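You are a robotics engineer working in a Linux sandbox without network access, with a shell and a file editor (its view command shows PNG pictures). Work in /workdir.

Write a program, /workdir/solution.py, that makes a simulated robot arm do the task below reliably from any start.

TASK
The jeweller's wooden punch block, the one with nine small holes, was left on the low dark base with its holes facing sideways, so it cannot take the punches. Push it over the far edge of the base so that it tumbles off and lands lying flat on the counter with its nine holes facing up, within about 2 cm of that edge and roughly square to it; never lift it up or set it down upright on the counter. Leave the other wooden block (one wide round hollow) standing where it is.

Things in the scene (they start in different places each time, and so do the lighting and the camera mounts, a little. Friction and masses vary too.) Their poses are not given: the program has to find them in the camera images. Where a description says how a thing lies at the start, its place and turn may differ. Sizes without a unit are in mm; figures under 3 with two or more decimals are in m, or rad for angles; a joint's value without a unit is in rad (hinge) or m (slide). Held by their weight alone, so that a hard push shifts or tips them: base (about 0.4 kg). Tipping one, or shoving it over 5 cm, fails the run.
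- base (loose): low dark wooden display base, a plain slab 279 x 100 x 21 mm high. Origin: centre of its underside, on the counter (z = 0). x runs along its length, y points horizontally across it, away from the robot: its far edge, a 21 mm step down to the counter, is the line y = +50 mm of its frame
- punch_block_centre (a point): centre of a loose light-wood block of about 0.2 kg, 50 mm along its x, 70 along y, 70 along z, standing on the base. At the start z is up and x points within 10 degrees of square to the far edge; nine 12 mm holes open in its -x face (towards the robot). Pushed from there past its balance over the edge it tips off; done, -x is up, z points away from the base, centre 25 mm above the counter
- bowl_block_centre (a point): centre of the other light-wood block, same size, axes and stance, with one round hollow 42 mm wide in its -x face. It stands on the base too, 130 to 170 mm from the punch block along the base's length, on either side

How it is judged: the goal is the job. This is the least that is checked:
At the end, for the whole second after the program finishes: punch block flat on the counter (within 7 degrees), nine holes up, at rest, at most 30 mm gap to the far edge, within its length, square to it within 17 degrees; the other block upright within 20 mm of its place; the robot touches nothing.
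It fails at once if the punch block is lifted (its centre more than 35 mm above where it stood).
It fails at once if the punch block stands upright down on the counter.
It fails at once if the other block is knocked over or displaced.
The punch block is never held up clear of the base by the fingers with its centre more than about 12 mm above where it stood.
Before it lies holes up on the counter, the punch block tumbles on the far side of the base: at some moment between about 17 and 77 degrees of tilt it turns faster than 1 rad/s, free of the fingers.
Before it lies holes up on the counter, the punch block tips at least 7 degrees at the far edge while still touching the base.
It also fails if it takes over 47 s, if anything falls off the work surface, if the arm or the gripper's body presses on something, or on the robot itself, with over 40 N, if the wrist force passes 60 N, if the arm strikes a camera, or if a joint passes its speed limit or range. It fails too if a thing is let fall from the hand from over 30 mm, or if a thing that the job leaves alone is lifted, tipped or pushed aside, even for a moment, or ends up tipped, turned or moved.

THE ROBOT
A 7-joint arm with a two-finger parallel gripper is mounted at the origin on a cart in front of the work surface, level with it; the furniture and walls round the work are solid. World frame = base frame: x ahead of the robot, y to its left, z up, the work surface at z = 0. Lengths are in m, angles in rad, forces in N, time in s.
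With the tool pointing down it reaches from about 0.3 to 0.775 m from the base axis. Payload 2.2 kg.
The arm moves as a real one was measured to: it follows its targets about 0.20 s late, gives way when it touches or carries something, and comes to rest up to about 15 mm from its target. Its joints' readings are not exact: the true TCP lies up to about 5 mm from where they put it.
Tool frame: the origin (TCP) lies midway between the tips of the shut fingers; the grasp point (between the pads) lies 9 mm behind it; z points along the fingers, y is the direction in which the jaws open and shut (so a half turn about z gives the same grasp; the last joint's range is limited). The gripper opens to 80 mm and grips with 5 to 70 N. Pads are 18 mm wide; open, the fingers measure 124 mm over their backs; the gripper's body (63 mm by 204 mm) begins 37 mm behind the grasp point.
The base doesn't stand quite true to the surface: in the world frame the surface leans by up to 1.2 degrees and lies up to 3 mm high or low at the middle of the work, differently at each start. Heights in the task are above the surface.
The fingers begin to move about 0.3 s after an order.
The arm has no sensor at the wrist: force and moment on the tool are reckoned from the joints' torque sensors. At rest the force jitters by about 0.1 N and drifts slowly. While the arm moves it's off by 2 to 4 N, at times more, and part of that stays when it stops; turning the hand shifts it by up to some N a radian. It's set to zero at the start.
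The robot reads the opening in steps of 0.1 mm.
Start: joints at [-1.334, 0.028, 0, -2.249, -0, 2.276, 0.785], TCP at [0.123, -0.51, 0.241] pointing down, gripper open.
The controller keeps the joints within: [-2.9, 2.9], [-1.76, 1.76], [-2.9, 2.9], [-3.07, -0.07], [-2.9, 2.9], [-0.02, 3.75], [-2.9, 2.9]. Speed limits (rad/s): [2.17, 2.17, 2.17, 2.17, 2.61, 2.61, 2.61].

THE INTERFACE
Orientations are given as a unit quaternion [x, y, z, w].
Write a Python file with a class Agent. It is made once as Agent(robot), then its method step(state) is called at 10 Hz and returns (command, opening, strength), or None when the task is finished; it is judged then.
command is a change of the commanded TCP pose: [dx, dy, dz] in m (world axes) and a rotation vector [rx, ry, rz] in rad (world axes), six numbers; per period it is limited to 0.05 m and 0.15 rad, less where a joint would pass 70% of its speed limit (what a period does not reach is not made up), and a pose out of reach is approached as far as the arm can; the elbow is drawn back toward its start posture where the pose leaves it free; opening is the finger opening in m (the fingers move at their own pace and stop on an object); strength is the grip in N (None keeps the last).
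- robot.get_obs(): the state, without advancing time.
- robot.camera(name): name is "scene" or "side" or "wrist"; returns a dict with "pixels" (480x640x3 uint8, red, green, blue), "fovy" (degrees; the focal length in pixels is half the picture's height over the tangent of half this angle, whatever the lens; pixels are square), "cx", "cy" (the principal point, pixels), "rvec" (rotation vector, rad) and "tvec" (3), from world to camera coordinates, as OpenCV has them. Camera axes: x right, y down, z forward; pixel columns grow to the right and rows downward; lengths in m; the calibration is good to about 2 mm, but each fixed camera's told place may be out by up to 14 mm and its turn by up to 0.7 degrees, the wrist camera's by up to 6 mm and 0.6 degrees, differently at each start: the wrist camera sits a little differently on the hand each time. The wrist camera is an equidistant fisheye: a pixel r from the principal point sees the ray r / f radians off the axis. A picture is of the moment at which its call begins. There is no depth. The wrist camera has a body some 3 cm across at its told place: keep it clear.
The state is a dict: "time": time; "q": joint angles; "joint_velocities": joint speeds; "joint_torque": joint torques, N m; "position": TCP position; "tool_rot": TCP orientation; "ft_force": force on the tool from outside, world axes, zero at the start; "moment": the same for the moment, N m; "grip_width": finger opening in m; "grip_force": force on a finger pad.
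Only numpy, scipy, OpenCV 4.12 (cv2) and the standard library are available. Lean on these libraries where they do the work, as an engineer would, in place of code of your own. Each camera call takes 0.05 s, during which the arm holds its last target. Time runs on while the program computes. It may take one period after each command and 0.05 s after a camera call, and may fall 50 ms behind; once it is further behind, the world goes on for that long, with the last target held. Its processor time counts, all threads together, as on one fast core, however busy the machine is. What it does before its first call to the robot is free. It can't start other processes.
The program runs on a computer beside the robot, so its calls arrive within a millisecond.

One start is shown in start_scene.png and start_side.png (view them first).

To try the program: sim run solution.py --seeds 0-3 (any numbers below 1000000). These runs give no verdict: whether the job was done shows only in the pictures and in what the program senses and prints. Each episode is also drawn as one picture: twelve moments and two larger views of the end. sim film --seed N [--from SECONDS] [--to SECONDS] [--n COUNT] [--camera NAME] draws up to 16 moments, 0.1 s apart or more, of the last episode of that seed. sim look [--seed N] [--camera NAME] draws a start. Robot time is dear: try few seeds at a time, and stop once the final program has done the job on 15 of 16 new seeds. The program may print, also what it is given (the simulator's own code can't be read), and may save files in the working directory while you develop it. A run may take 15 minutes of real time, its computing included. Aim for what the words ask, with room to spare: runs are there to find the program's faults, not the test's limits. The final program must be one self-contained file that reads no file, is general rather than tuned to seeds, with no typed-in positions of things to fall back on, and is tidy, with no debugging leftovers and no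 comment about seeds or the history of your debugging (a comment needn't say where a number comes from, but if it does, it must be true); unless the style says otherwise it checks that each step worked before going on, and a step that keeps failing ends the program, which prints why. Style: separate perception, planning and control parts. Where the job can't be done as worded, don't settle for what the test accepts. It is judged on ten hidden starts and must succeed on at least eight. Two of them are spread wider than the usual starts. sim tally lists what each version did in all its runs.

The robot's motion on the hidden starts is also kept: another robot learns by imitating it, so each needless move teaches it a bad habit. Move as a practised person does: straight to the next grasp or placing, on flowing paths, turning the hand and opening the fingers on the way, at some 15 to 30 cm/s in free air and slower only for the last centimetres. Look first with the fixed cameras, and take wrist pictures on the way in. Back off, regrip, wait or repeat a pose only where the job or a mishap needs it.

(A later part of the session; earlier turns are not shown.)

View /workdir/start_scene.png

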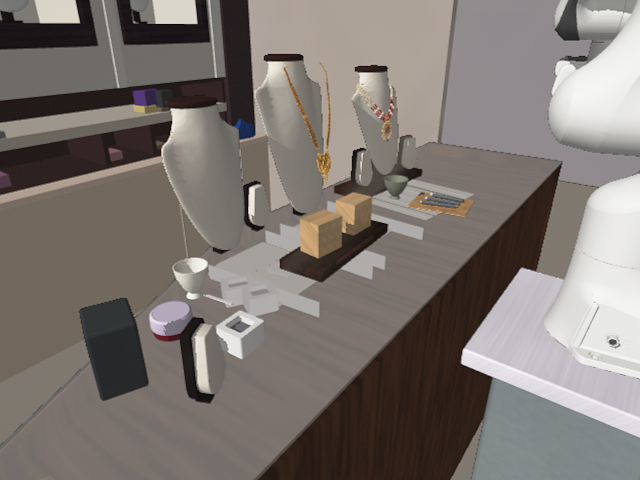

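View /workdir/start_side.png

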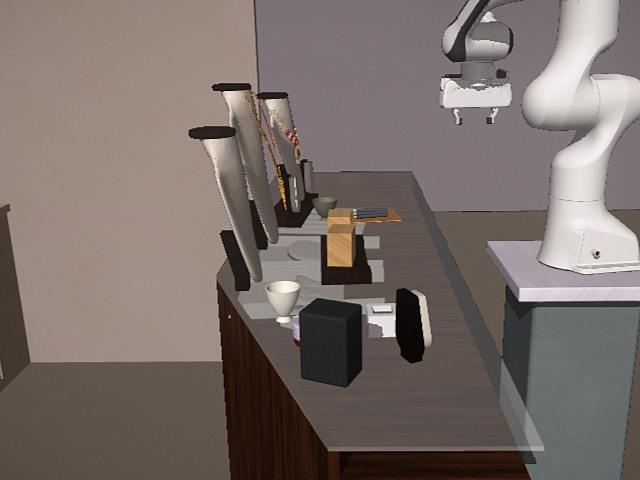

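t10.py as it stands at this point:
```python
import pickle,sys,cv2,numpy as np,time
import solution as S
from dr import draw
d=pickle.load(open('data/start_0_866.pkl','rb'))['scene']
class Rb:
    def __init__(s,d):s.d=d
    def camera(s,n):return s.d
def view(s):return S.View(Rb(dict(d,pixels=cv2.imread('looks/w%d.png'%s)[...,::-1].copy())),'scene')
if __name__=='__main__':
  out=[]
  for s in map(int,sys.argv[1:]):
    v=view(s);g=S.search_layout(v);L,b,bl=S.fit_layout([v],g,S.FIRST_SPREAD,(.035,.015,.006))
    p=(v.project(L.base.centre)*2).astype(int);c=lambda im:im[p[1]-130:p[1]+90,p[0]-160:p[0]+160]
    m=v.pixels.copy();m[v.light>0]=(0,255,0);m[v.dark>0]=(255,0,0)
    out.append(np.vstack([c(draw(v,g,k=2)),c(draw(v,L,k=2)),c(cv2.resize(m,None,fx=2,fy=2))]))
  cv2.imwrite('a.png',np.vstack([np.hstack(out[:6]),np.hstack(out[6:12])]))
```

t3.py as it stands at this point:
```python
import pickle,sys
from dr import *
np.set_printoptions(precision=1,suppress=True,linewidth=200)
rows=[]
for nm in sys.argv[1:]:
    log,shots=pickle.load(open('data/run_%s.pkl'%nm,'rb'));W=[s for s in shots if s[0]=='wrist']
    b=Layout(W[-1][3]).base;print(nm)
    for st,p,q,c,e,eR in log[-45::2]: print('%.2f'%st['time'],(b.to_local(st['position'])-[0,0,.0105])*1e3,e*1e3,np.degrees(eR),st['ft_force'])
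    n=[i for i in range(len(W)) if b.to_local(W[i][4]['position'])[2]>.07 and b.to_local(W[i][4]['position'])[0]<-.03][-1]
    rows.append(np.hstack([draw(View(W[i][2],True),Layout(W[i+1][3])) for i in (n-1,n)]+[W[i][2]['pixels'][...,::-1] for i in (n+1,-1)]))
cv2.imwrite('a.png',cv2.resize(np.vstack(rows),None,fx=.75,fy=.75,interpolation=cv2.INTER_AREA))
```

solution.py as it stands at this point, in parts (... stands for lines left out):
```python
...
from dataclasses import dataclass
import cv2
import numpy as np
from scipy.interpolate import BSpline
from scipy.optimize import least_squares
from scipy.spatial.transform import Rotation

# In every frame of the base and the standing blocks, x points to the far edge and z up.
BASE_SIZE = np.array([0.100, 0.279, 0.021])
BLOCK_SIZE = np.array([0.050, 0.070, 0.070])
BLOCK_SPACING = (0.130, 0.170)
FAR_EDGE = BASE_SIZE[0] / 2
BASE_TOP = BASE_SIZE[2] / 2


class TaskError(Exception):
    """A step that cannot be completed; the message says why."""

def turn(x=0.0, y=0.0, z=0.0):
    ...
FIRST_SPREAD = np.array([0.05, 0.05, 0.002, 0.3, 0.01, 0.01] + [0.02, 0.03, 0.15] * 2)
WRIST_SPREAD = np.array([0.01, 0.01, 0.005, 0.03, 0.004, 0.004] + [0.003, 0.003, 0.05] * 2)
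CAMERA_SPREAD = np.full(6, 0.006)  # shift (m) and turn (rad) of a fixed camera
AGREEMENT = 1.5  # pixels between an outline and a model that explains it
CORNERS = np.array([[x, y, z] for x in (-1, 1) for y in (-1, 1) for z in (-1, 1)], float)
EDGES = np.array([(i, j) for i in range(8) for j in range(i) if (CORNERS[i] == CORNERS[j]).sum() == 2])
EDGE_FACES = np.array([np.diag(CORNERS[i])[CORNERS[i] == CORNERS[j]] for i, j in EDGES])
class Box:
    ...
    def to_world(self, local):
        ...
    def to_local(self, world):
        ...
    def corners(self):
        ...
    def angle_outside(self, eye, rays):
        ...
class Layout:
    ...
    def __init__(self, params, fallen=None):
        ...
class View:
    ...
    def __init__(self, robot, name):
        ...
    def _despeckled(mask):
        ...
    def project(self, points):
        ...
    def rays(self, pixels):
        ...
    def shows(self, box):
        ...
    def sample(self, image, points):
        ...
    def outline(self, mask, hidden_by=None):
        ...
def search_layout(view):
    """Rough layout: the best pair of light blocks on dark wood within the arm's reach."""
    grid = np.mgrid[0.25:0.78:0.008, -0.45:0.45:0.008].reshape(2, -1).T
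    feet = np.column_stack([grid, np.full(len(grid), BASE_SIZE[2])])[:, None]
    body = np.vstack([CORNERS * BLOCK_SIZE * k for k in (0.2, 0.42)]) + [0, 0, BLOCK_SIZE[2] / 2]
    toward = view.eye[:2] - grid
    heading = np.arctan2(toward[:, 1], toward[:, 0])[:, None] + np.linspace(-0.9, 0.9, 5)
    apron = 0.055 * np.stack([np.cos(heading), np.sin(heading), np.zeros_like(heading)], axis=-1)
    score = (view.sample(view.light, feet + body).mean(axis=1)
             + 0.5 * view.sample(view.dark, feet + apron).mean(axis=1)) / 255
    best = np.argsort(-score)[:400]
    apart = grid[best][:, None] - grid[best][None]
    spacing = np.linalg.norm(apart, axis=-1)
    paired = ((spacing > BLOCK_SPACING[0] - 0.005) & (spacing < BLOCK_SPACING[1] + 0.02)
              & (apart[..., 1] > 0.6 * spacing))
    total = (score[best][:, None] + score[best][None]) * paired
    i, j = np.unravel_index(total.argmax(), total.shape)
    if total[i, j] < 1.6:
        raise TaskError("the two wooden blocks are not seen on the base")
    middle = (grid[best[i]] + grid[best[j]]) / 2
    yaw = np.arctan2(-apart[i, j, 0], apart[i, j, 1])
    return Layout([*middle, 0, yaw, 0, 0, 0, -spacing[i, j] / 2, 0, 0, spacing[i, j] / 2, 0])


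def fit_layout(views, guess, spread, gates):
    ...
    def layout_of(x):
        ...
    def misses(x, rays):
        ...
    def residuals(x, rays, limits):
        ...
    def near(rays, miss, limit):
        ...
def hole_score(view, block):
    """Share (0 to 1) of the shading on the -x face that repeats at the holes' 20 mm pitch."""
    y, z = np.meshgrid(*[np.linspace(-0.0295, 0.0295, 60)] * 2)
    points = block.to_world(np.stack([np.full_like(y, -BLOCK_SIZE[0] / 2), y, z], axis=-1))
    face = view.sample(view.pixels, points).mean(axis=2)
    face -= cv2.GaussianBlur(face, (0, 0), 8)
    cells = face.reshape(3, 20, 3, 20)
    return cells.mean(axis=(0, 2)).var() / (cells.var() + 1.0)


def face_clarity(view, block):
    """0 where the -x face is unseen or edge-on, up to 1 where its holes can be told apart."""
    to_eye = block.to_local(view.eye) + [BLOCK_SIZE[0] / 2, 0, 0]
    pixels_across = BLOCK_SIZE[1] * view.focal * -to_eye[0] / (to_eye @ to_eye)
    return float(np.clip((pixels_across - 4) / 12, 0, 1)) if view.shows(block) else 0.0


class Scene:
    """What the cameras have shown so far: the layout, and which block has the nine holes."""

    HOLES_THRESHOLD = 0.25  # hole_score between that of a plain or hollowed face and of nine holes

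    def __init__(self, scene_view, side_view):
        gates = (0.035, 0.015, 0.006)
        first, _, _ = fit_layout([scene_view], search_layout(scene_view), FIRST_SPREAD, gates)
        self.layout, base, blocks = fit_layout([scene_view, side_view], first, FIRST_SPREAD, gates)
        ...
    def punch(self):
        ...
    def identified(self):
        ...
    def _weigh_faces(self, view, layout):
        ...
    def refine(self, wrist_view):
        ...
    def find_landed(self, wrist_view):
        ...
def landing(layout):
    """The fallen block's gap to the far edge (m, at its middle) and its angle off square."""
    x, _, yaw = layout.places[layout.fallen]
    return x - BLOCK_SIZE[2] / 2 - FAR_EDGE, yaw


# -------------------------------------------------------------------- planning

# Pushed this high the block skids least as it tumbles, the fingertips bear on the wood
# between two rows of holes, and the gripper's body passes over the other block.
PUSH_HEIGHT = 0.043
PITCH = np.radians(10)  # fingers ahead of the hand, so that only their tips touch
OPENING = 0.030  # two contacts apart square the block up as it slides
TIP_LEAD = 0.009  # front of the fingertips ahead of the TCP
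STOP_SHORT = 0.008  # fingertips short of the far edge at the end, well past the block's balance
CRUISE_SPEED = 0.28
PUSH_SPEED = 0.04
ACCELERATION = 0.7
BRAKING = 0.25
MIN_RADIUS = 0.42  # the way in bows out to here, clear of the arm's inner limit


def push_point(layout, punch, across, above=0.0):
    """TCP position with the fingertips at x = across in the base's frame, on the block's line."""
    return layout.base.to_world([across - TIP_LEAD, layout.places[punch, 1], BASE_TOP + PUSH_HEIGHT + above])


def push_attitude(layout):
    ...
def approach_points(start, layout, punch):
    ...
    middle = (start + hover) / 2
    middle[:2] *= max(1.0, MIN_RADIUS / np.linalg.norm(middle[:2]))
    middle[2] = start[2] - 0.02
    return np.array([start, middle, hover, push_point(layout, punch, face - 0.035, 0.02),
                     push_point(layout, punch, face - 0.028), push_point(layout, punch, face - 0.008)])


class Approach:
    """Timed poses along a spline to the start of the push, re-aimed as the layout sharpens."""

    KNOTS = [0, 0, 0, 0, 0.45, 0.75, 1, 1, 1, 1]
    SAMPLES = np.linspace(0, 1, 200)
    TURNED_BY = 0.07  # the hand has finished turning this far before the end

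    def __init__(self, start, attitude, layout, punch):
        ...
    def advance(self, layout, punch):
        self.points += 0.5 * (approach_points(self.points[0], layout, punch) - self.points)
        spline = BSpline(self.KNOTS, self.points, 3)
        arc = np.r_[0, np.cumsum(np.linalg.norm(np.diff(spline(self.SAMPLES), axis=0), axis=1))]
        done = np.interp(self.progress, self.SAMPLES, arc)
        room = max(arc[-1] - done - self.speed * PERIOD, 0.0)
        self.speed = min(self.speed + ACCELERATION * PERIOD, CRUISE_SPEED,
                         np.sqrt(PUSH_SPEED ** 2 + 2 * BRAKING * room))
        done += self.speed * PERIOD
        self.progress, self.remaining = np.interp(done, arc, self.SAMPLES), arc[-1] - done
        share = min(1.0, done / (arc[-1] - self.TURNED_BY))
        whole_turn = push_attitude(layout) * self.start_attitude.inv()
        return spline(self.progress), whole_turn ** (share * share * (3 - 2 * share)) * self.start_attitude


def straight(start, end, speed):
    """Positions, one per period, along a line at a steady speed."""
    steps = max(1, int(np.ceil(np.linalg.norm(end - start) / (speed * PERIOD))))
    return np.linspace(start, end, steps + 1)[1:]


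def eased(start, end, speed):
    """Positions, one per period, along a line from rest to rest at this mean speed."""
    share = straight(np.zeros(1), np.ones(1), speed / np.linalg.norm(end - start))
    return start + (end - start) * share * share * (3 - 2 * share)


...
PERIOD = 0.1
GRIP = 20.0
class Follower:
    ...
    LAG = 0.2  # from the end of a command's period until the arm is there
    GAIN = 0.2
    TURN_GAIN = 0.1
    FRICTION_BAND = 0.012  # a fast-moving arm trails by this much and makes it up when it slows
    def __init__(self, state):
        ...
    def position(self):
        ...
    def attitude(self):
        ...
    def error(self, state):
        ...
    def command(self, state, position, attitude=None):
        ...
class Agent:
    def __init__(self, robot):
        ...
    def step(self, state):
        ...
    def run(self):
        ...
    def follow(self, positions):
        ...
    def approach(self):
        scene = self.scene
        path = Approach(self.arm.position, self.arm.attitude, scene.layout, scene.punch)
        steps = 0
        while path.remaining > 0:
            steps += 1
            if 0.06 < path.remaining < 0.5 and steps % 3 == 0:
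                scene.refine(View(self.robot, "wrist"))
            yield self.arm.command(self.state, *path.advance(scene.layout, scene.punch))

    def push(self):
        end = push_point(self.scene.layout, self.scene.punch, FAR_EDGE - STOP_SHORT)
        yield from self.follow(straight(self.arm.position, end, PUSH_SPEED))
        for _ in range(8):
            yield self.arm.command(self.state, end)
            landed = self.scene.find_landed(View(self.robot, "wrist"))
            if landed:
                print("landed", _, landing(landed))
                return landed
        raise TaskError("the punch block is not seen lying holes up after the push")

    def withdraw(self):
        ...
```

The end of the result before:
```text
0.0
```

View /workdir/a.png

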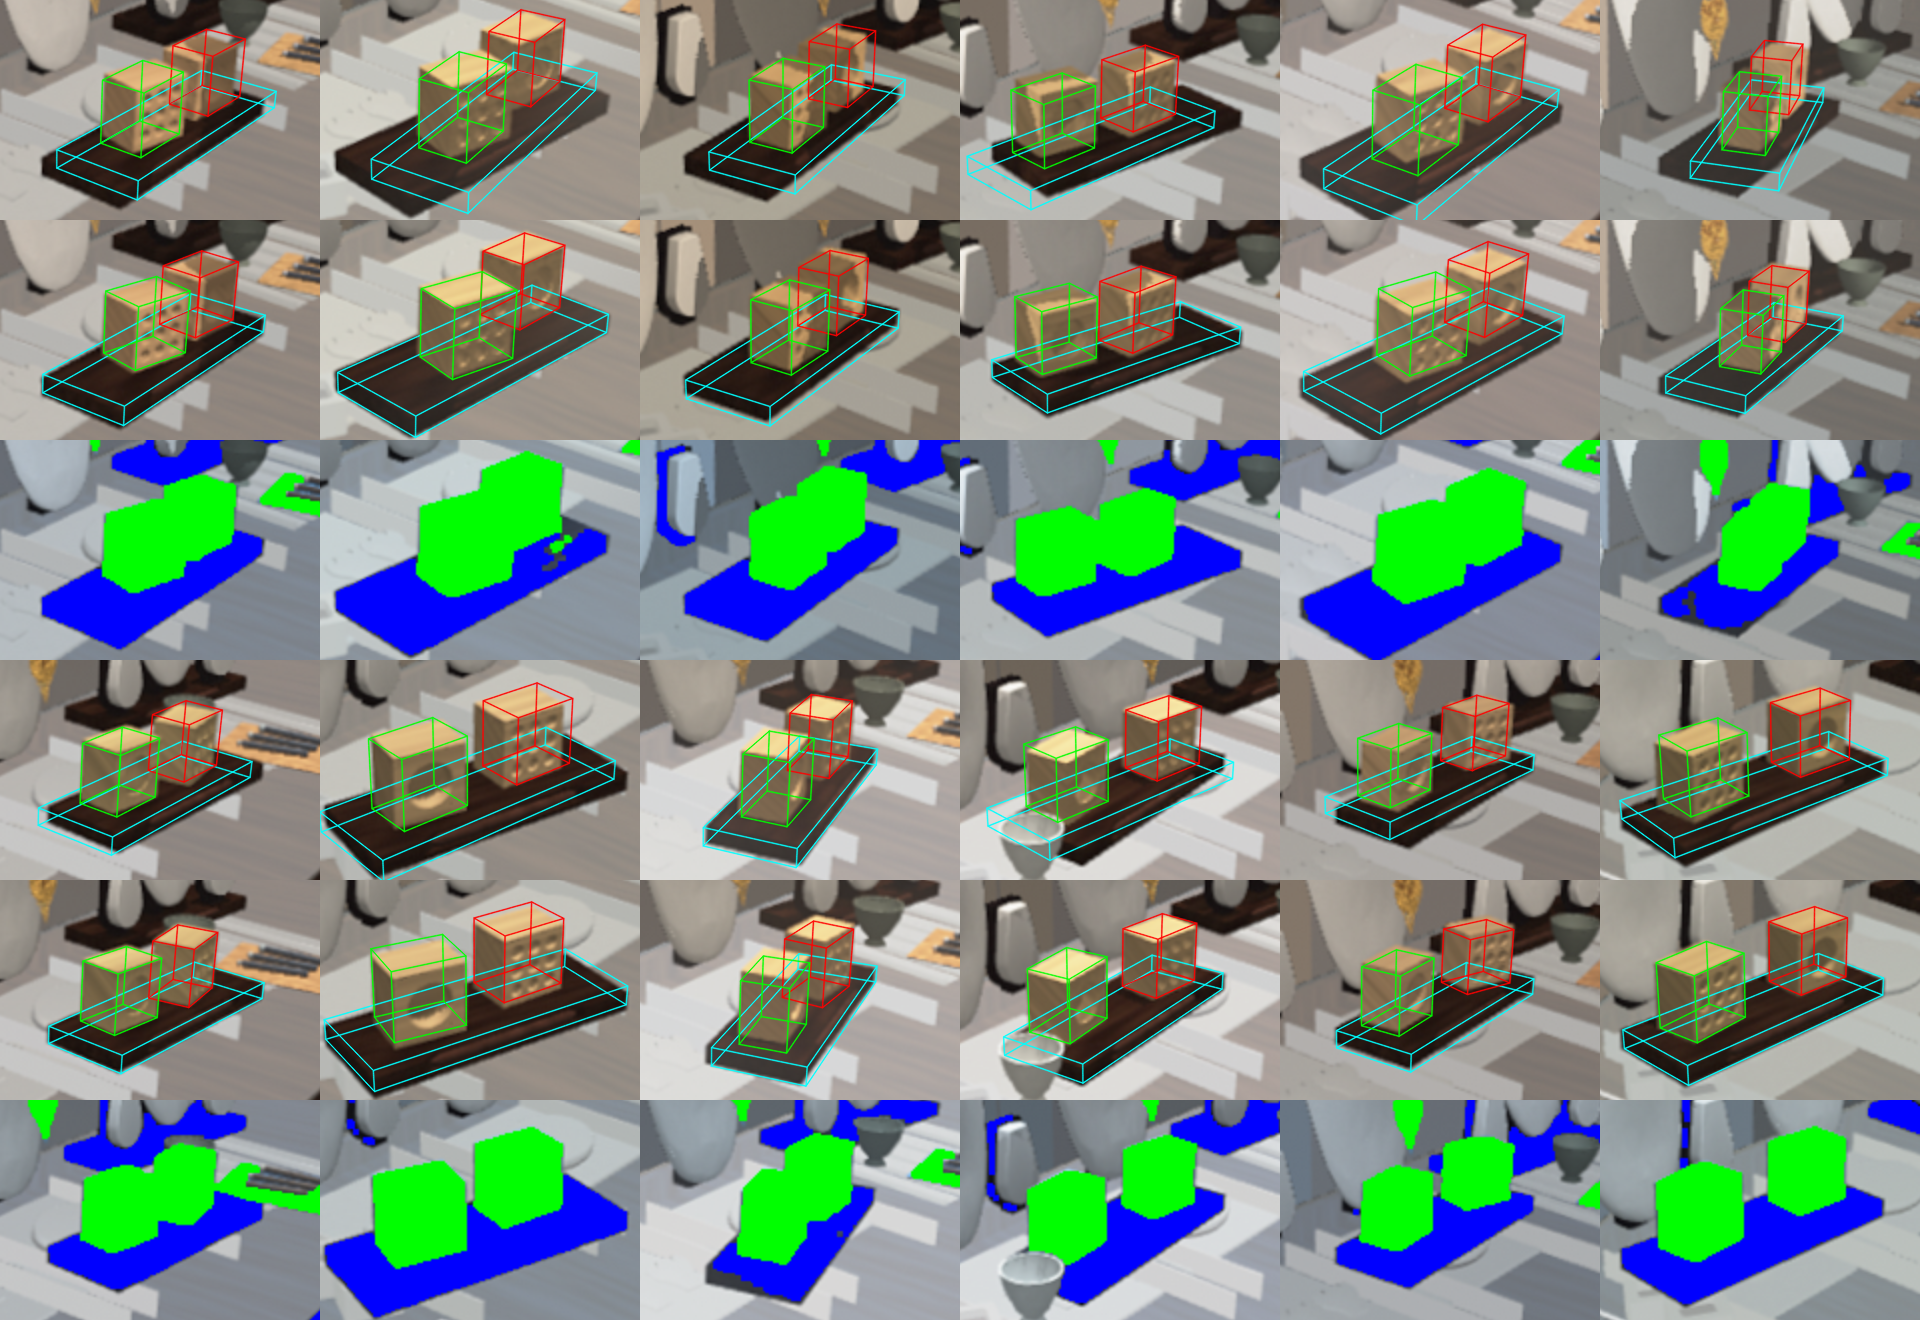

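```bash
cd /workdir; python3 - <<'E'
s=open('solution.py').read()
def rep(a,b):
    global s
    assert s.count(a)==1,a
    s=s.replace(a,b)
def between(a,b,new):
    global s
    i=s.index(a);j=s.index(b,i);s=s[:i]+new+s[j:]
rep("BLOCK_SPACING = (0.130, 0.170)\n","")
rep('''    paired = ((spacing > BLOCK_SPACING[0] - 0.005) & (spacing < BLOCK_SPACING[1] + 0.02)
              & (apart[..., 1] > 0.6 * spacing))
''','''    paired = (spacing > 0.105) & (spacing < BASE_SIZE[1] - BLOCK_SIZE[1]) & (apart[..., 1] > 0.6 * spacing)
''')
rep('"""Share (0 to 1) of the shading on the -x face that repeats at the holes\' 20 mm pitch."""',
'''"""How well the shading on the -x face repeats at the holes' 20 mm pitch: 0 not, 1 exactly.

    Only cells in different rows and columns are compared, as edges and grain repeat along those.
    """''')
rep('''    cells = face.reshape(3, 20, 3, 20)
    return cells.mean(axis=(0, 2)).var() / (cells.var() + 1.0)
''','''    cells = face.reshape(3, 20, 3, 20).swapaxes(1, 2).reshape(9, -1)
    covariance = np.cov(cells) + 1e-6 * np.eye(9)
    deviation = np.sqrt(np.diag(covariance))
    row, column = np.divmod(np.arange(9), 3)
    unaligned = (row[:, None] != row) & (column[:, None] != column)
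    return (covariance / np.outer(deviation, deviation))[unaligned].mean()
''')
rep("HOLES_THRESHOLD = 0.25","HOLES_THRESHOLD = 0.2")
between("# Pushed this high","CRUISE_SPEED",'''# Pushed this high the block skids least as it tumbles, and the gripper's body passes over
# the other block.
PUSH_HEIGHT = 0.046
# The fingertips bear on the solid margins of the face: they would hook in its holes.
# So far apart, they also square the block up as it slides.
OPENING = 0.052
TIP_LEAD = 0.009  # front of the fingertips ahead of the TCP
STOP_SHORT = 0.013  # fingertips short of the far edge at the end, well past the block's balance
BODY_HALF = np.array([0.0315, 0.102])
BODY_SETBACK = 0.046
BODY_CLEARANCE = 0.010
''')
between("def push_point","class Approach",'''class Push:
    """The level stroke that takes the punch block over the edge, and the hand's attitude in it."""

    def __init__(self, layout, punch):
        self.base = layout.base
        block = layout.blocks[punch]
        self.line = self.base.to_local(block.to_world([-BLOCK_SIZE[0] / 2, 0, 0]))[1]
        self.face = self.base.to_local(block.corners())[:, 0].min()
        self.end = self.point(FAR_EDGE - STOP_SHORT)
        # The wrist camera rides ahead of the fingers. The further out the push ends, the more
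        # the hand is pitched, which draws the camera back from the displays behind the base.
        self.pitch = np.radians(np.interp(self.end[0], [0.50, 0.58], [6, 30]))
        lean = self._lean(self.base.to_local(layout.blocks[1 - punch].corners())[:, 1] - self.line)
        self.attitude = Rotation.from_matrix(self.base.axes @ turn(x=lean) @ turn(y=-self.pitch) @ turn(x=np.pi))

    def point(self, across, above=0.0):
        """TCP position with the fingertips at x = across in the base's frame."""
        return self.base.to_world([across - TIP_LEAD, self.line, BASE_TOP + PUSH_HEIGHT + above])

    def _lean(self, other):
        """Sideways lean that bends the wrist least yet keeps the gripper's body off the other block."""
        outward = self.end @ self.base.axes
        easiest = np.clip(self.pitch * outward[1] / outward[0], -0.12, 0.12)
        side, nearest = np.sign(other[0]), np.abs(other).min()
        if nearest > BODY_HALF[1] + BODY_CLEARANCE:
            return easiest
        underside = PUSH_HEIGHT + BODY_SETBACK * np.cos(self.pitch) - BODY_HALF[0] * np.sin(self.pitch)
        lift = BLOCK_SIZE[2] + BODY_CLEARANCE - underside
        return side * max(side * easiest, lift / nearest, lift / BODY_HALF[1])

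    def way_in(self, start):
        """Control points of the way in: round to behind the block, down, and level up to its face."""
        hover = self.point(self.face - 0.04, 0.11)
        middle = (start + hover) / 2
        middle[:2] *= max(1.0, MIN_RADIUS / np.linalg.norm(middle[:2]))
        middle[2] = start[2] - 0.02
        return np.array([start, middle, hover, self.point(self.face - 0.035, 0.02),
                         self.point(self.face - 0.028), self.point(self.face - 0.008)])


def smoothstep(share):
    share = np.clip(share, 0.0, 1.0)
    return share * share * (3 - 2 * share)


def bearing(position):
    """The turn about the robot's axis that faces a position."""
    return Rotation.from_rotvec([0, 0, np.arctan2(position[1], position[0])])


''')
between("    TURNED_BY","def straight",'''
    def __init__(self, start, attitude, push):
        self.points = push.way_in(start)
        self.start_attitude = bearing(start).inv() * attitude
        self.progress = self.speed = 0.0
        self.remaining = np.inf

    def advance(self, push):
        self.points += 0.5 * (push.way_in(self.points[0]) - self.points)
        spline = BSpline(self.KNOTS, self.points, 3)
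        arc = np.r_[0, np.cumsum(np.linalg.norm(np.diff(spline(self.SAMPLES), axis=0), axis=1))]
        done = np.interp(self.progress, self.SAMPLES, arc)
        room = max(arc[-1] - done - self.speed * PERIOD, 0.0)
        self.speed = min(self.speed + ACCELERATION * PERIOD, CRUISE_SPEED,
                         np.sqrt(PUSH_SPEED ** 2 + 2 * BRAKING * room))
        done += self.speed * PERIOD
        self.progress, self.remaining = np.interp(done, arc, self.SAMPLES), arc[-1] - done
        position = spline(self.progress)
        return position, bearing(position) * self._attitude(push, done / (arc[-1] - 0.06))

    def _attitude(self, push, share):
        """Attitude in the arm's own plane. Tilting out of that plane waits until the descent,
        because higher up it would swing the wrist and elbow through a singularity."""
        first, last = (a.as_euler("XYZ") for a in (
            self.start_attitude * FLIP, bearing(self.points[-1]).inv() * push.attitude * FLIP))
        late = smoothstep((0.15 - self.remaining) / 0.14)
        weights = np.array([late, smoothstep(share), smoothstep(share)])
        return Rotation.from_euler("XYZ", first + weights * (last - first)) * FLIP


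''')
rep("PUSH_SPEED = 0.04\n","PUSH_SPEED = 0.04\nFLIP = Rotation.from_rotvec([np.pi, 0, 0])  # from z up to the tool's z down\n")
rep("self.base.axes @ turn(x=lean) @ turn(y=-self.pitch) @ turn(x=np.pi))","self.base.axes @ turn(x=lean) @ turn(y=-self.pitch)) * FLIP")
rep("    return start + (end - start) * share * share * (3 - 2 * share)","    return start + (end - start) * smoothstep(share)")
rep("self.arm.attitude, scene.layout, scene.punch)","self.arm.attitude, Push(scene.layout, scene.punch))")
rep("path.advance(scene.layout, scene.punch)","path.advance(Push(scene.layout, scene.punch))")
rep("end = push_point(self.scene.layout, self.scene.punch, FAR_EDGE - STOP_SHORT)","end = Push(self.scene.layout, self.scene.punch).end")
open('solution.py','w').write(s)
E
cat > t11.py <<'E'
from t10 import *
for s in range(100,180):
    v=view(s);L,b,bl=S.fit_layout([v],S.search_layout(v),S.FIRST_SPREAD,(.035,.015,.006))
    print(s,'sp %.3f'%np.ptp(L.places[:,1]),np.round([S.hole_score(v,x) for x in L.blocks],2),np.round([S.face_clarity(v,x) for x in L.blocks],1),end='\n' if s%2 else '    |  ')
E
python3 t11.py; mv data/run_* old/; sed -i "s/'evid'/'edge',s.scene.layout.base.to_world([.05,s.scene.layout.places[s.scene.punch,1],0])[:2].round(3),'evid'/" logtail.py; cat solution.py logtail.py > dev.py; sim run dev.py --seeds 2,4,5,101,119,121
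```

```text
100 sp 0.136 [-0.12  0.3 ] [1. 1.]    |  101 sp 0.148 [ 0.77 -0.04] [1. 1.]
102 sp 0.158 [ 0.4 -0.1] [1. 1.]    |  103 sp 0.153 [-0.02  0.66] [0.1 0.3]
104 sp 0.163 [-0.15  0.07] [1. 1.]    |  105 sp 0.137 [ 0.74 -0.07] [1. 1.]
106 sp 0.104 [0.01 0.93] [1. 1.]    |  107 sp 0.128 [ 0.79 -0.07] [0.5 1. ]
108 sp 0.158 [ 0.61 -0.08] [0.8 1. ]    |  109 sp 0.114 [0.04 0.9 ] [1. 1.]
110 sp 0.158 [-0.01  0.59] [1. 1.]    |  111 sp 0.110 [0.01 0.15] [0.8 1. ]
112 sp 0.138 [0.1  0.85] [1. 1.]    |  113 sp 0.159 [ 0.84 -0.06] [0.9 0.7]
114 sp 0.156 [-0.05  0.76] [0.9 1. ]    |  115 sp 0.170 [ 0.32 -0.05] [0.  0.8]
116 sp 0.134 [0.1  0.06] [0. 1.]    |  117 sp 0.168 [0.73 0.14] [1. 1.]
118 sp 0.170 [0.68 0.08] [1. 1.]    |  119 sp 0.149 [-0.21  0.45] [1. 1.]
120 sp 0.152 [-0.13  0.56] [0.5 0.9]    |  121 sp 0.159 [0.81 0.01] [1.  0.9]
122 sp 0.151 [0.05 0.85] [1. 1.]    |  123 sp 0.104 [0.72 0.08] [1. 1.]
124 sp 0.147 [0.02 0.77] [0.7 0.9]    |  125 sp 0.129 [ 0.56 -0.07] [0.6 1. ]
126 sp 0.158 [-0.04  0.45] [0.6 0.5]    |  127 sp 0.174 [0.1  0.44] [0.4 0.4]
128 sp 0.151 [0.23 0.94] [1. 1.]    |  129 sp 0.124 [ 0.48 -0.18] [0.4 0. ]
130 sp 0.148 [-0.05  0.58] [0.8 1. ]    |  131 sp 0.168 [-0.04  0.62] [1. 1.]
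132 sp 0.153 [-0.17  0.5 ] [0.1 0.4]    |  133 sp 0.141 [ 0.62 -0.  ] [1. 1.]
134 sp 0.151 [-0.11  0.61] [0.4 0.5]    |  135 sp 0.151 [0.01 0.43] [0.5 1. ]
136 sp 0.112 [0.79 0.1 ] [0.5 1. ]    |  137 sp 0.113 [-0.1   0.61] [0.8 1. ]
138 sp 0.137 [ 0.74 -0.02] [1.  0.9]    |  139 sp 0.118 [0.87 0.  ] [1. 1.]
140 sp 0.126 [-0.09  0.21] [1. 1.]    |  141 sp 0.148 [0.63 0.04] [1. 1.]
142 sp 0.115 [-0.23 -0.01] [0. 0.]    |  143 sp 0.111 [ 0.53 -0.03] [0.2 1. ]
144 sp 0.167 [0.7  0.01] [1. 1.]    |  145 sp 0.142 [ 0.66 -0.06] [1. 1.]
146 sp 0.142 [0.22 0.06] [0.7 1. ]    |  147 sp 0.141 [-0.06  0.68] [1. 1.]
148 sp 0.164 [ 0.65 -0.06] [0.8 1. ]    |  149 sp 0.127 [0.6  0.03] [0.5 0.9]
150 sp 0.108 [0.  0.7] [1. 1.]    |  151 sp 0.101 [-0.02  0.44] [0.4 0.4]
152 sp 0.151 [-0.02  0.64] [0.8 1. ]    |  153 sp 0.127 [0.81 0.02] [0.5 0.9]
154 sp 0.119 [ 0.93 -0.12] [1. 1.]    |  155 sp 0.171 [ 0.74 -0.01] [0.4 1. ]
156 sp 0.129 [0.83 0.02] [1. 1.]    |  157 sp 0.159 [ 0.62 -0.02] [1. 1.]
158 sp 0.135 [ 0.53 -0.05] [0.9 1. ]    |  159 sp 0.122 [ 0.67 -0.02] [1. 1.]
160 sp 0.151 [0.18 0.83] [0.8 0.4]    |  161 sp 0.154 [ 0.21 -0.1 ] [1. 1.]
162 sp 0.154 [-0.14 -0.2 ] [0.1 0.5]    |  163 sp 0.143 [ 0.44 -0.14] [0.1 0.4]
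164 sp 0.163 [0.87 0.04] [0.8 1. ]    |  165 sp 0.133 [0.16 0.04] [0.  0.3]
166 sp 0.161 [0.2  0.86] [1. 1.]    |  167 sp 0.139 [0.89 0.07] [1. 1.]
168 sp 0.163 [ 0.47 -0.15] [0.4 0.4]    |  169 sp 0.128 [ 0.59 -0.02] [1. 1.]
170 sp 0.167 [-0.14  0.77] [0.1 0.8]    |  171 sp 0.118 [0.54 0.01] [0.8 1. ]
172 sp 0.157 [-0.07  0.65] [1. 1.]    |  173 sp 0.150 [ 0.44 -0.08] [0.9 1. ]
174 sp 0.172 [-0.02  0.72] [1. 1.]    |  175 sp 0.156 [0.03 0.79] [1. 1.]
176 sp 0.121 [0.7  0.16] [0.6 0.3]    |  177 sp 0.154 [-0.    0.65] [0.8 1. ]
178 sp 0.153 [-0.03 -0.03] [0.  0.5]    |  179 sp 0.143 [0.63 0.03] [1. 1.]
seed 2: ran (7.61 s, 0.16 s of it while the program computed)
  peaks (forces smoothed over 0.04 s; joint_speed as a share of its limit): {'wrist_N': 1.44, 'joint_speed': 0.3}
  printed:
    first [0.489, -0.134, -0.001, -0.287, 0.012, 0.005, -0.003, -0.043, 0.022, 0.011, 0.076, -0.08] [ 0.15 -0.23]
    landed 1 (np.float64(0.015055192116249963), np.float64(0.02005886030030306))
    final (np.float64(0.019910058871364406), np.float64(0.0638059306626076))
    0.490_-0.156 [0.49, -0.156, -0.005, -0.272, -0.0, 0.006, -0.001, -0.051, 0.023, 0.014, 0.085, -0.103] edge [ 0.525 -0.219] evid [ 0.31 -0.23] fixes 1 cpu 0.046 q3 0.32 q5 0.14 q4 -2.74
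seed 4: ran (7.67 s, 0.12 s of it while the program computed)
  peaks (forces smoothed over 0.04 s; joint_speed as a share of its limit): {'wrist_N': 2.47, 'joint_speed': 0.45}
  printed:
    first [0.478, -0.001, 0.0, -0.284, 0.004, 0.022, 0.006, -0.052, -0.016, 0.005, 0.074, -0.016] [ 0.58 -0.19]
    landed 0 (np.float64(0.018670354694712663), np.float64(0.14569248592048092))
    final (np.float64(0.0187083709015827), np.float64(0.14576337820050156))
    0.476_-0.000 [0.476, -0.0, -0.004, -0.272, -0.004, 0.012, 0.004, -0.05, -0.027, 0.005, 0.077, 0.003] edge [ 0.511 -0.061] evid [ 0.58 -0.19] fixes 2 cpu 0.042 q3 0.46 q5 0.28 q4 -2.81
seed 5: ran (8.64 s, 0.14 s of it while the program computed)
  peaks (forces smoothed over 0.04 s; joint_speed as a share of its limit): {'wrist_N': 1.29, 'joint_speed': 0.55}
  printed:
    first [0.434, 0.202, 0.001, -0.137, -0.005, 0.008, 0.017, -0.067, -0.03, 0.005, 0.083, -0.087] [-0.26  0.66]
    landed 0 (np.float64(-0.0002485825178351053), np.float64(0.007416800645942584))
    final (np.float64(0.014030797010818899), np.float64(-0.08502948299955078))
    0.433_0.184 [0.433, 0.184, 0.0, -0.136, 0.003, -0.01, 0.017, -0.067, -0.072, 0.007, 0.084, -0.111] edge [0.494 0.26 ] evid [-0.26  0.66] fixes 4 cpu 0.044 q3 0.77 q5 0.47 q4 -2.86
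seed 101: ran (8.17 s, 0.12 s of it while the program computed)
  peaks (forces smoothed over 0.04 s; joint_speed as a share of its limit): {'wrist_N': 7.55, 'joint_speed': 0.7}
  printed:
    first [0.558, 0.006, 0.0, 0.091, -0.0, -0.008, -0.005, -0.067, -0.187, 0.016, 0.08, 0.026] [ 0.6  -0.19]
    Stopped: the punch block is not seen lying holes up after the push.
    0.548_-0.002 [0.548, -0.002, 0.001, 0.087, -0.019, -0.017, -0.002, -0.066, -0.179, 0.018, 0.081, -0.054] edge [ 0.604 -0.063] evid [ 1.88 -0.19] fixes 2 cpu 0.051 q3 2.48 q5 0.55 q4 -2.88
seed 119: ran (8.83 s, 0.13 s of it while the program computed)
  peaks (forces smoothed over 0.04 s; joint_speed as a share of its limit): {'wrist_N': 1.28, 'joint_speed': 0.7}
  printed:
    first [0.524, 0.105, -0.0, -0.245, 0.018, 0.021, 0.018, -0.079, 0.11, 0.0, 0.07, -0.143] [-0.22  0.56]
    Stopped: the punch block is not seen lying holes up after the push.
    0.526_0.119 [0.526, 0.119, 0.002, -0.237, -0.005, -0.002, 0.017, -0.077, 0.08, -0.0, 0.07, -0.115] edge [0.591 0.175] evid [-1.03  0.56] fixes 4 cpu 0.054 q3 0.64 q5 1.47 q4 -2.91
seed 121: ran (7.86 s, 0.11 s of it while the program computed)
  peaks (forces smoothed over 0.04 s; joint_speed as a share of its limit): {'wrist_N': 2.54, 'joint_speed': 0.59}
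  printed:
    first [0.553, -0.118, -0.001, 0.064, 0.005, 0.002, 0.001, -0.082, -0.4, 0.012, 0.077, 0.044] [ 0.54 -0.13]
    Stopped: the punch block is not seen lying holes up after the push.
    0.560_-0.127 [0.56, -0.127, 0.003, 0.08, -0.009, 0.007, 0.004, -0.086, -0.349, 0.013, 0.074, 0.042] edge [ 0.617 -0.208] evid [ 1.95 -0.13] fixes 2 cpu 0.053 q3 0.66 q5 0.46 q4 -2.74
seed 2 drawn, picture: /workdir/pics/film_23_2.png
seed 4 drawn, picture: /workdir/pics/film_23_4.png
seed 5 drawn, picture: /workdir/pics/film_23_5.png
seed 101 drawn, picture: /workdir/pics/film_23_101.png
seed 119 drawn, picture: /workdir/pics/film_23_119.png
seed 121 drawn, picture: /workdir/pics/film_23_121.png
6 run
```

```bash
cd /workdir; python3 - <<'E'
import cv2,numpy as np
cv2.imwrite('b.png',np.vstack([cv2.imread('pics/film_23_%d.png'%s)[675:] for s in (101,119,121)]))
E
python3 t3.py 0.548_-0.002 0.526_0.119 0.560_-0.127; python3 - <<'E'
import pickle,numpy as np
np.set_printoptions(precision=2,suppress=True,linewidth=200)
for n in ('0.548_-0.002','0.526_0.119','0.433_0.184'):
  print(n)
  for l in pickle.load(open('/workdir/data/run_%s.pkl'%n,'rb'))[0][8:52:2]:print('%.2f'%l[0]['time'],l[0]['position'],l[0]['q'])
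E
```

View /workdir/b.png

```text
0.548_-0.002
1.73 [-250.6 -263.4  184.8] [-5.1  7.1  4.1] [-0.5 -0.4  0.9] [-4.1 -3.6 -0.9]
1.98 [-212.1 -216.6  178.5] [-2.3  4.3  1.8] [-0.5 -0.1  1. ] [-3.7 -5.  -1.2]
2.23 [-173.3 -167.8  174. ] [-2.7 -4.4 -3.5] [ 0.1  0.9 -0.3] [-3.9 -4.5 -0.5]
2.42 [-148.  -134.3  165.9] [ 5.7 -0.5 -7.1] [-0.3  0.9  0.4] [-2.9 -6.8 -0.9]
2.67 [-131.1 -108.9  152.2] [ 22.8  15.  -13. ] [-1.2 -0.5  3.6] [-3.5 -5.7 -0.6]
2.92 [-125.1 -109.   148.9] [ 35.   40.3 -35.8] [ 1.7 -1.9  7.1] [-4.2 -5.6 -0.4]
3.12 [-121.5 -109.4  147.7] [ 40.8  49.9 -62.6] [ 5.  -2.7  7.5] [-4.3 -5.5 -0.6]
3.33 [-117.4 -108.   144.5] [ 40.7  48.8 -81.8] [ 6.6 -2.7  7.4] [-3.4 -6.  -0.5]
3.52 [-111.3 -104.9  140.9] [ 45.9  45.8 -93. ] [ 7.  -2.3  7.4] [-2.8 -6.4 -0.1]
3.73 [-103.  -101.6  138.4] [ 48.5  42.7 -92.4] [ 7.  -1.6  7.2] [-3.1 -5.6 -0.5]
3.92 [-91.9 -95.6 135.7] [ 44.4  36.3 -89.7] [ 6.7 -0.6  6.7] [-3.2 -6.3 -0.4]
4.12 [-75.3 -85.4 127.5] [ 36.4  25.6 -81.4] [5.2 0.5 6.6] [-3.4 -5.2 -0.1]
4.33 [-53.8 -70.4 104.5] [ 23.6   9.9 -58.3] [3.6 0.7 5.1] [-2.9 -4.6  0.2]
4.53 [-34.7 -61.4  72.5] [ 12.6   0.5 -26.3] [2.  0.1 3.5] [-2.5 -3.7 -1.1]
4.72 [-19.7 -61.2  47.5] [ 5.   0.1 -1.4] [ 1.  -0.1  2.6] [-2.9 -5.   0.7]
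4.92 [ -7.2 -61.9  36. ] [0.  0.7 9.9] [0.5 0.1 2.2] [-3.9 -4.  -1.4]
5.12 [  3.2 -62.4  34.3] [-2.6  0.9 11.6] [0.5 0.5 2. ] [-4.1 -5.  -2. ]
5.33 [ 11.7 -62.1  36.7] [-3.3  0.6  9.3] [0.4 0.6 1.7] [-3.7 -6.3 -0.8]
5.53 [ 20.  -61.9  39.2] [-3.8  0.2  6.8] [0.2 0.6 1.4] [-3.2 -6.5 -2.3]
5.72 [ 28.2 -61.5  41.1] [-4.2 -0.2  4.8] [0.1 0.7 1.1] [-2.8 -5.9 -1.5]
6.03 [ 31.4 -60.5  41.6] [-3.4 -1.2  4.4] [-0.   0.5  0.8] [-3.1 -5.9 -1.8]
6.33 [ 31.3 -60.8  42.6] [-3.3 -0.9  3.4] [0.  0.4 0.6] [-2.7 -5.7 -2.7]
6.62 [ 31.6 -61.2  44.3] [-3.6 -0.5  1.7] [0.  0.4 0.5] [-2.1 -5.6 -2.9]
0.526_0.119
2.43 [ -89.2 -228.8  180.7] [-1.8 -0.9 -1.1] [0.6 0.3 0. ] [-1.1  0.7  1.3]
2.63 [ -90.4 -182.7  173.8] [ 8.1  8.3 -1.2] [1.5 1.7 1.1] [-1.6  0.1  0.2]
2.88 [ -87.3 -120.1  166.8] [10.2  9.3 -3.7] [1.4 0.7 0.8] [-2.2  0.5  1.2]
3.13 [-85.2 -58.6 156.4] [ 9.3  4.2 -4. ] [0.6 0.8 0.7] [-2.1  2.4  0.9]
3.33 [-80.8 -22.1 149.2] [ 8.9 17.3 -8.9] [ 1.5 -1.3  0.7] [-3.   2.5  1.4]
3.58 [-77.7   1.7 142.6] [ 12.   40.6 -22.5] [-1.4 -2.3  3.4] [-3.9  2.1  0.9]
3.78 [-72.   15.9 144.6] [  9.2  48.7 -43.7] [-4.4 -2.9  4.6] [-3.   1.8  1.3]
3.98 [-72.1  28.9 140. ] [ 10.8  42.2 -68.8] [-7.6 -3.5  4.7] [-2.7  1.6  2.7]
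4.18 [-72.5  40.  125.8] [ 16.1  29.4 -74.9] [-8.6 -3.4  4. ] [-2.7  2.3  3.7]
4.38 [-65.4  49.2 100.8] [ 19.1  19.3 -54.6] [-7.6 -3.1  3.3] [-3.3  1.6  2.6]
4.58 [-53.   57.   72.9] [ 10.6  13.4 -27. ] [-6.  -3.3  3.4] [-2.5  3.1  2.8]
4.78 [-45.5  61.6  51.5] [ 9.8  9.  -5.5] [-4.1 -3.4  2.5] [-2.3  2.3  3. ]
4.98 [-35.   72.7  43.2] [ 4.5 -1.1  2.8] [-2.6 -2.4  1.7] [-4.5  2.6  2.1]
5.18 [-24.1  77.1  41.5] [ 0.4 -4.7  4.5] [-2.4 -1.7  2. ] [-4.5  3.6  1.8]
5.38 [-15.   77.1  42.3] [-0.9 -4.3  3.8] [-2.  -1.3  1.6] [-3.9  4.6  0.8]
5.58 [-5.8 74.3 44.1] [-1.6 -1.3  1.9] [-1.5 -1.   1.2] [-4.4  5.5  0.9]
5.78 [ 2.2 72.5 46. ] [-1.4  0.5  0. ] [-1.2 -0.7  0.9] [-4.8  5.7  1.2]
5.98 [ 9.2 72.3 47.3] [-0.5  0.5 -1.3] [-1.1 -0.5  0.6] [-4.3  5.7  1.5]
6.18 [16.5 72.6 47.8] [-0.2  0.1 -1.8] [-1.  -0.4  0.4] [-3.8  5.2  2. ]
6.38 [24.4 72.8 47.3] [-0.3 -0.1 -1.3] [-0.9 -0.3  0.2] [-3.1  5.5  1.9]
6.68 [29.4 71.8 44.9] [-1.2  1.2  1.1] [-0.6 -0.3  0.2] [-2.6  5.1  3.1]
6.98 [31.1 73.6 44.6] [-3.2 -0.1  1.4] [-0.5 -0.3  0.2] [-2.7  3.9  2.4]
7.28 [32.9 75.6 45.1] [-5.5 -1.7  0.9] [-0.1 -0.1  0.2] [-2.5  3.4  2.4]
0.560_-0.127
1.41 [-289.3 -227.3  183.7] [-5.5  9.1  4.4] [-0.6 -0.7  1.1] [-1.2 -2.6  0.3]
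1.66 [-242.9 -187.5  175.3] [-3.9  5.7  3.6] [-0.7 -0.4  1.1] [-1.9 -2.9  0.1]
1.91 [-198.  -146.5  169.9] [-4.4 -2.3 -1.8] [ 0.   0.5 -0.3] [-0.1 -1.8  0.3]
2.11 [-165.6 -118.2  161.6] [ 2.5 -0.2 -7. ] [-0.3  0.6  0.4] [-0.8 -2.6  0.3]
2.36 [-136.4  -86.8  142.5] [17.8 -2.2 -9.4] [-0.4 -0.4  1.6] [-2.1 -1.9  1. ]
2.61 [-109.8  -77.3  118.9] [ 22.1  -0.6 -12.8] [ 0.5 -1.1  1.4] [ 0.2 -0.4  1.5]
2.81 [-96.5 -79.8  95. ] [ 19.6   4.6 -16.1] [ 0.7 -1.2  1.4] [-0.5 -2.   2.1]
3.01 [-84.5 -80.1  70.2] [ 12.4   4.  -11.8] [ 0.3 -0.9  0.5] [-0.5 -0.7  1.2]
3.21 [-71.2 -83.6  53.8] [11.2  7.3 -6.8] [-0.1 -0.6  0. ] [-0.8 -1.5  1. ]
3.41 [-57.1 -83.6  49. ] [ 6.7  6.8 -3.1] [-0.2 -0.1 -0.1] [-1.6 -1.2  1. ]
3.61 [-46.4 -81.   47.5] [ 1.3  3.8 -1.6] [-0.1  0.2 -0.1] [-1.3 -1.3  0.9]
3.81 [-37.  -78.7  46.9] [-0.2  1.4 -0.9] [0.1 0.4 0. ] [-2.2 -1.9  1.5]
4.01 [-29.5 -78.5  46.5] [-0.   1.2 -0.6] [0.4 0.6 0.2] [-2.1 -1.9  0.8]
4.21 [-22.  -78.5  46.3] [ 0.1  1.2 -0.3] [0.5 0.7 0.3] [-2.3 -2.3  0.3]
4.41 [-14.3 -78.3  46.3] [ 0.1  1.  -0.3] [0.4 0.7 0.2] [-2.4 -2.4 -0.4]
4.61 [ -6.5 -78.   46.4] [-0.1  0.7 -0.4] [0.3 0.6 0.2] [-2.6 -2.7 -1.2]
4.81 [  1.1 -77.4  46.8] [ 0.   0.1 -0.8] [0.2 0.5 0.1] [-3.6 -2.  -0.3]
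5.01 [  9.  -76.8  47.8] [-0.1 -0.5 -1.8] [0.1 0.4 0. ] [-2.9 -2.3 -0.5]
5.21 [ 17.3 -75.9  46.6] [-0.7 -1.5 -0.6] [-0.   0.3 -0.1] [-1.8 -1.6 -0.6]
5.41 [ 25.1 -76.   45.3] [-0.8 -1.4  0.8] [-0.1  0.3 -0.1] [-1.2 -1.5 -1.2]
5.71 [ 29.4 -77.2  44.4] [-1.4 -0.3  1.7] [-0.1  0.3 -0.1] [-1.6 -1.  -1.2]
6.01 [ 29.2 -78.   44.2] [-1.2  0.6  1.8] [-0.1  0.2 -0. ] [-1.  -0.6 -1. ]
6.31 [ 29.2 -78.   44.2] [-1.3  0.6  1.8] [-0.1  0.2 -0. ] [-0.7 -0.5 -1. ]
0.548_-0.002
1.02 [ 0.22 -0.42  0.22] [-1.2  -0.1   0.11 -2.47  0.    2.4   0.77]
1.27 [ 0.25 -0.37  0.22] [-1.12 -0.19  0.15 -2.6   0.03  2.51  0.73]
1.52 [ 0.29 -0.32  0.21] [-1.   -0.26  0.18 -2.71  0.08  2.64  0.65]
1.73 [ 0.32 -0.28  0.21] [-0.9  -0.28  0.2  -2.78  0.12  2.74  0.59]
1.98 [ 0.35 -0.23  0.2 ] [-0.75 -0.28  0.21 -2.84  0.18  2.88  0.51]
2.23 [ 0.39 -0.18  0.2 ] [-0.58 -0.25  0.21 -2.88  0.26  3.03  0.42]
2.42 [ 0.41 -0.15  0.19] [-0.41 -0.19  0.14 -2.88  0.33  3.14  0.33]
2.67 [ 0.42 -0.12  0.17] [-0.09 -0.12 -0.1  -2.87  0.36  3.22  0.3 ]
2.92 [ 0.43 -0.12  0.17] [ 0.23 -0.1  -0.44 -2.86  0.33  3.25  0.29]
3.12 [ 0.43 -0.12  0.17] [ 0.47 -0.1  -0.69 -2.85  0.28  3.26  0.3 ]
3.33 [ 0.44 -0.12  0.17] [ 0.76 -0.1  -0.99 -2.84  0.24  3.28  0.33]
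3.52 [ 0.44 -0.11  0.16] [ 1.06 -0.1  -1.29 -2.83  0.22  3.31  0.34]
3.73 [ 0.45 -0.11  0.16] [ 1.37 -0.1  -1.58 -2.82  0.22  3.33  0.34]
3.92 [ 0.46 -0.1   0.16] [ 1.67 -0.12 -1.87 -2.79  0.22  3.36  0.34]
4.12 [ 0.48 -0.09  0.15] [ 1.98 -0.18 -2.14 -2.75  0.27  3.4   0.32]
4.33 [ 0.5  -0.07  0.13] [ 2.21 -0.3  -2.32 -2.68  0.36  3.45  0.23]
4.53 [ 0.52 -0.06  0.09] [ 2.31 -0.44 -2.41 -2.59  0.39  3.49  0.14]
4.72 [ 0.53 -0.06  0.07] [ 2.35 -0.55 -2.44 -2.52  0.41  3.5   0.08]
4.92 [ 0.55 -0.06  0.06] [ 2.37 -0.61 -2.46 -2.47  0.42  3.5   0.04]
5.12 [ 0.56 -0.06  0.06] [ 2.39 -0.63 -2.46 -2.43  0.45  3.5   0.01]
5.33 [ 0.56 -0.06  0.06] [ 2.4  -0.63 -2.46 -2.4   0.48  3.48 -0.02]
5.53 [ 0.57 -0.06  0.06] [ 2.41 -0.63 -2.47 -2.38  0.51  3.46 -0.04]
0.526_0.119
1.03 [ 0.21 -0.42  0.23] [-1.21 -0.11  0.11 -2.46  0.01  2.35  0.82]
1.23 [ 0.24 -0.37  0.22] [-1.14 -0.2   0.15 -2.57  0.04  2.41  0.84]
1.43 [ 0.27 -0.32  0.22] [-1.05 -0.27  0.2  -2.67  0.08  2.47  0.86]
1.63 [ 0.3  -0.27  0.22] [-0.95 -0.34  0.24 -2.75  0.13  2.53  0.89]
1.83 [ 0.33 -0.22  0.21] [-0.84 -0.38  0.28 -2.82  0.19  2.6   0.92]
2.08 [ 0.36 -0.16  0.21] [-0.69 -0.41  0.34 -2.87  0.28  2.7   0.96]
2.28 [ 0.37 -0.12  0.21] [-0.6  -0.41  0.37 -2.9   0.34  2.76  0.97]
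2.53 [ 0.39 -0.06  0.2 ] [-0.49 -0.39  0.44 -2.9   0.38  2.82  1.  ]
2.78 [0.41 0.   0.19] [-0.42 -0.33  0.52 -2.86  0.38  2.84  1.06]
2.98 [0.42 0.05 0.19] [-0.37 -0.26  0.58 -2.83  0.38  2.89  1.1 ]
3.23 [0.44 0.1  0.18] [-0.33 -0.14  0.64 -2.79  0.35  3.02  1.17]
3.48 [0.45 0.13 0.17] [-0.3  -0.05  0.62 -2.77  0.12  3.14  1.37]
3.68 [0.46 0.15 0.17] [-0.3  -0.01  0.58 -2.74 -0.18  3.15  1.61]
3.88 [0.46 0.16 0.17] [-0.23  0.03  0.47 -2.69 -0.54  3.15  1.91]
4.08 [0.46 0.17 0.16] [-0.08  0.08  0.29 -2.62 -0.9   3.15  2.24]
4.28 [0.47 0.18 0.14] [ 0.09  0.17  0.11 -2.53 -1.24  3.14  2.57]
4.48 [0.48 0.19 0.11] [ 0.22  0.27 -0.01 -2.42 -1.46  3.13  2.79]
4.68 [0.49 0.19 0.08] [ 0.44  0.37 -0.23 -2.35 -1.47  3.17  2.85]
4.88 [0.5  0.19 0.07] [ 0.62  0.45 -0.4  -2.3  -1.46  3.21  2.87]
5.08 [0.52 0.2  0.06] [ 0.65  0.49 -0.42 -2.25 -1.44  3.22  2.87]
5.28 [0.53 0.2  0.06] [ 0.65  0.51 -0.42 -2.23 -1.4   3.22  2.83]
5.48 [0.53 0.2  0.07] [ 0.64  0.51 -0.42 -2.23 -1.36  3.22  2.77]
0.433_0.184
1.04 [ 0.21 -0.42  0.23] [-1.21 -0.11  0.11 -2.45  0.    2.32  0.81]
1.24 [ 0.24 -0.36  0.23] [-1.15 -0.2   0.15 -2.55  0.03  2.35  0.84]
1.44 [ 0.26 -0.31  0.22] [-1.06 -0.28  0.2  -2.64  0.07  2.37  0.87]
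1.64 [ 0.29 -0.26  0.22] [-0.97 -0.35  0.24 -2.72  0.11  2.39  0.9 ]
1.84 [ 0.31 -0.21  0.22] [-0.86 -0.41  0.28 -2.78  0.16  2.41  0.94]
2.04 [ 0.33 -0.15  0.21] [-0.74 -0.45  0.33 -2.82  0.22  2.44  0.97]
2.24 [ 0.34 -0.1   0.21] [-0.63 -0.47  0.39 -2.85  0.27  2.46  1.01]
2.49 [ 0.36 -0.04  0.2 ] [-0.51 -0.47  0.46 -2.86  0.32  2.49  1.06]
2.74 [0.36 0.02 0.2 ] [-0.41 -0.46  0.53 -2.86  0.36  2.53  1.1 ]
2.94 [0.37 0.05 0.19] [-0.34 -0.44  0.57 -2.86  0.38  2.58  1.13]
3.19 [0.37 0.1  0.18] [-0.27 -0.37  0.63 -2.85  0.38  2.64  1.17]
3.44 [0.37 0.16 0.17] [-0.21 -0.28  0.7  -2.81  0.37  2.71  1.23]
3.64 [0.37 0.2  0.16] [-0.19 -0.19  0.74 -2.76  0.25  2.76  1.33]
3.89 [0.37 0.24 0.14] [-0.17 -0.03  0.76 -2.69 -0.03  2.82  1.55]
4.09 [0.37 0.27 0.12] [-0.08  0.1   0.66 -2.64 -0.3   2.87  1.75]
4.29 [0.38 0.27 0.09] [ 0.04  0.21  0.5  -2.6  -0.44  2.92  1.85]
4.49 [0.39 0.27 0.07] [ 0.11  0.29  0.41 -2.56 -0.47  2.94  1.87]
4.69 [0.4  0.27 0.07] [ 0.15  0.32  0.37 -2.53 -0.47  2.94  1.87]
4.89 [0.41 0.27 0.07] [ 0.17  0.33  0.34 -2.5  -0.47  2.94  1.87]
5.09 [0.41 0.27 0.07] [ 0.2   0.34  0.31 -2.48 -0.46  2.94  1.86]
5.29 [0.42 0.27 0.07] [ 0.21  0.35  0.29 -2.46 -0.43  2.94  1.83]
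5.49 [0.43 0.27 0.07] [ 0.22  0.36  0.28 -2.44 -0.41  2.93  1.8 ]
```

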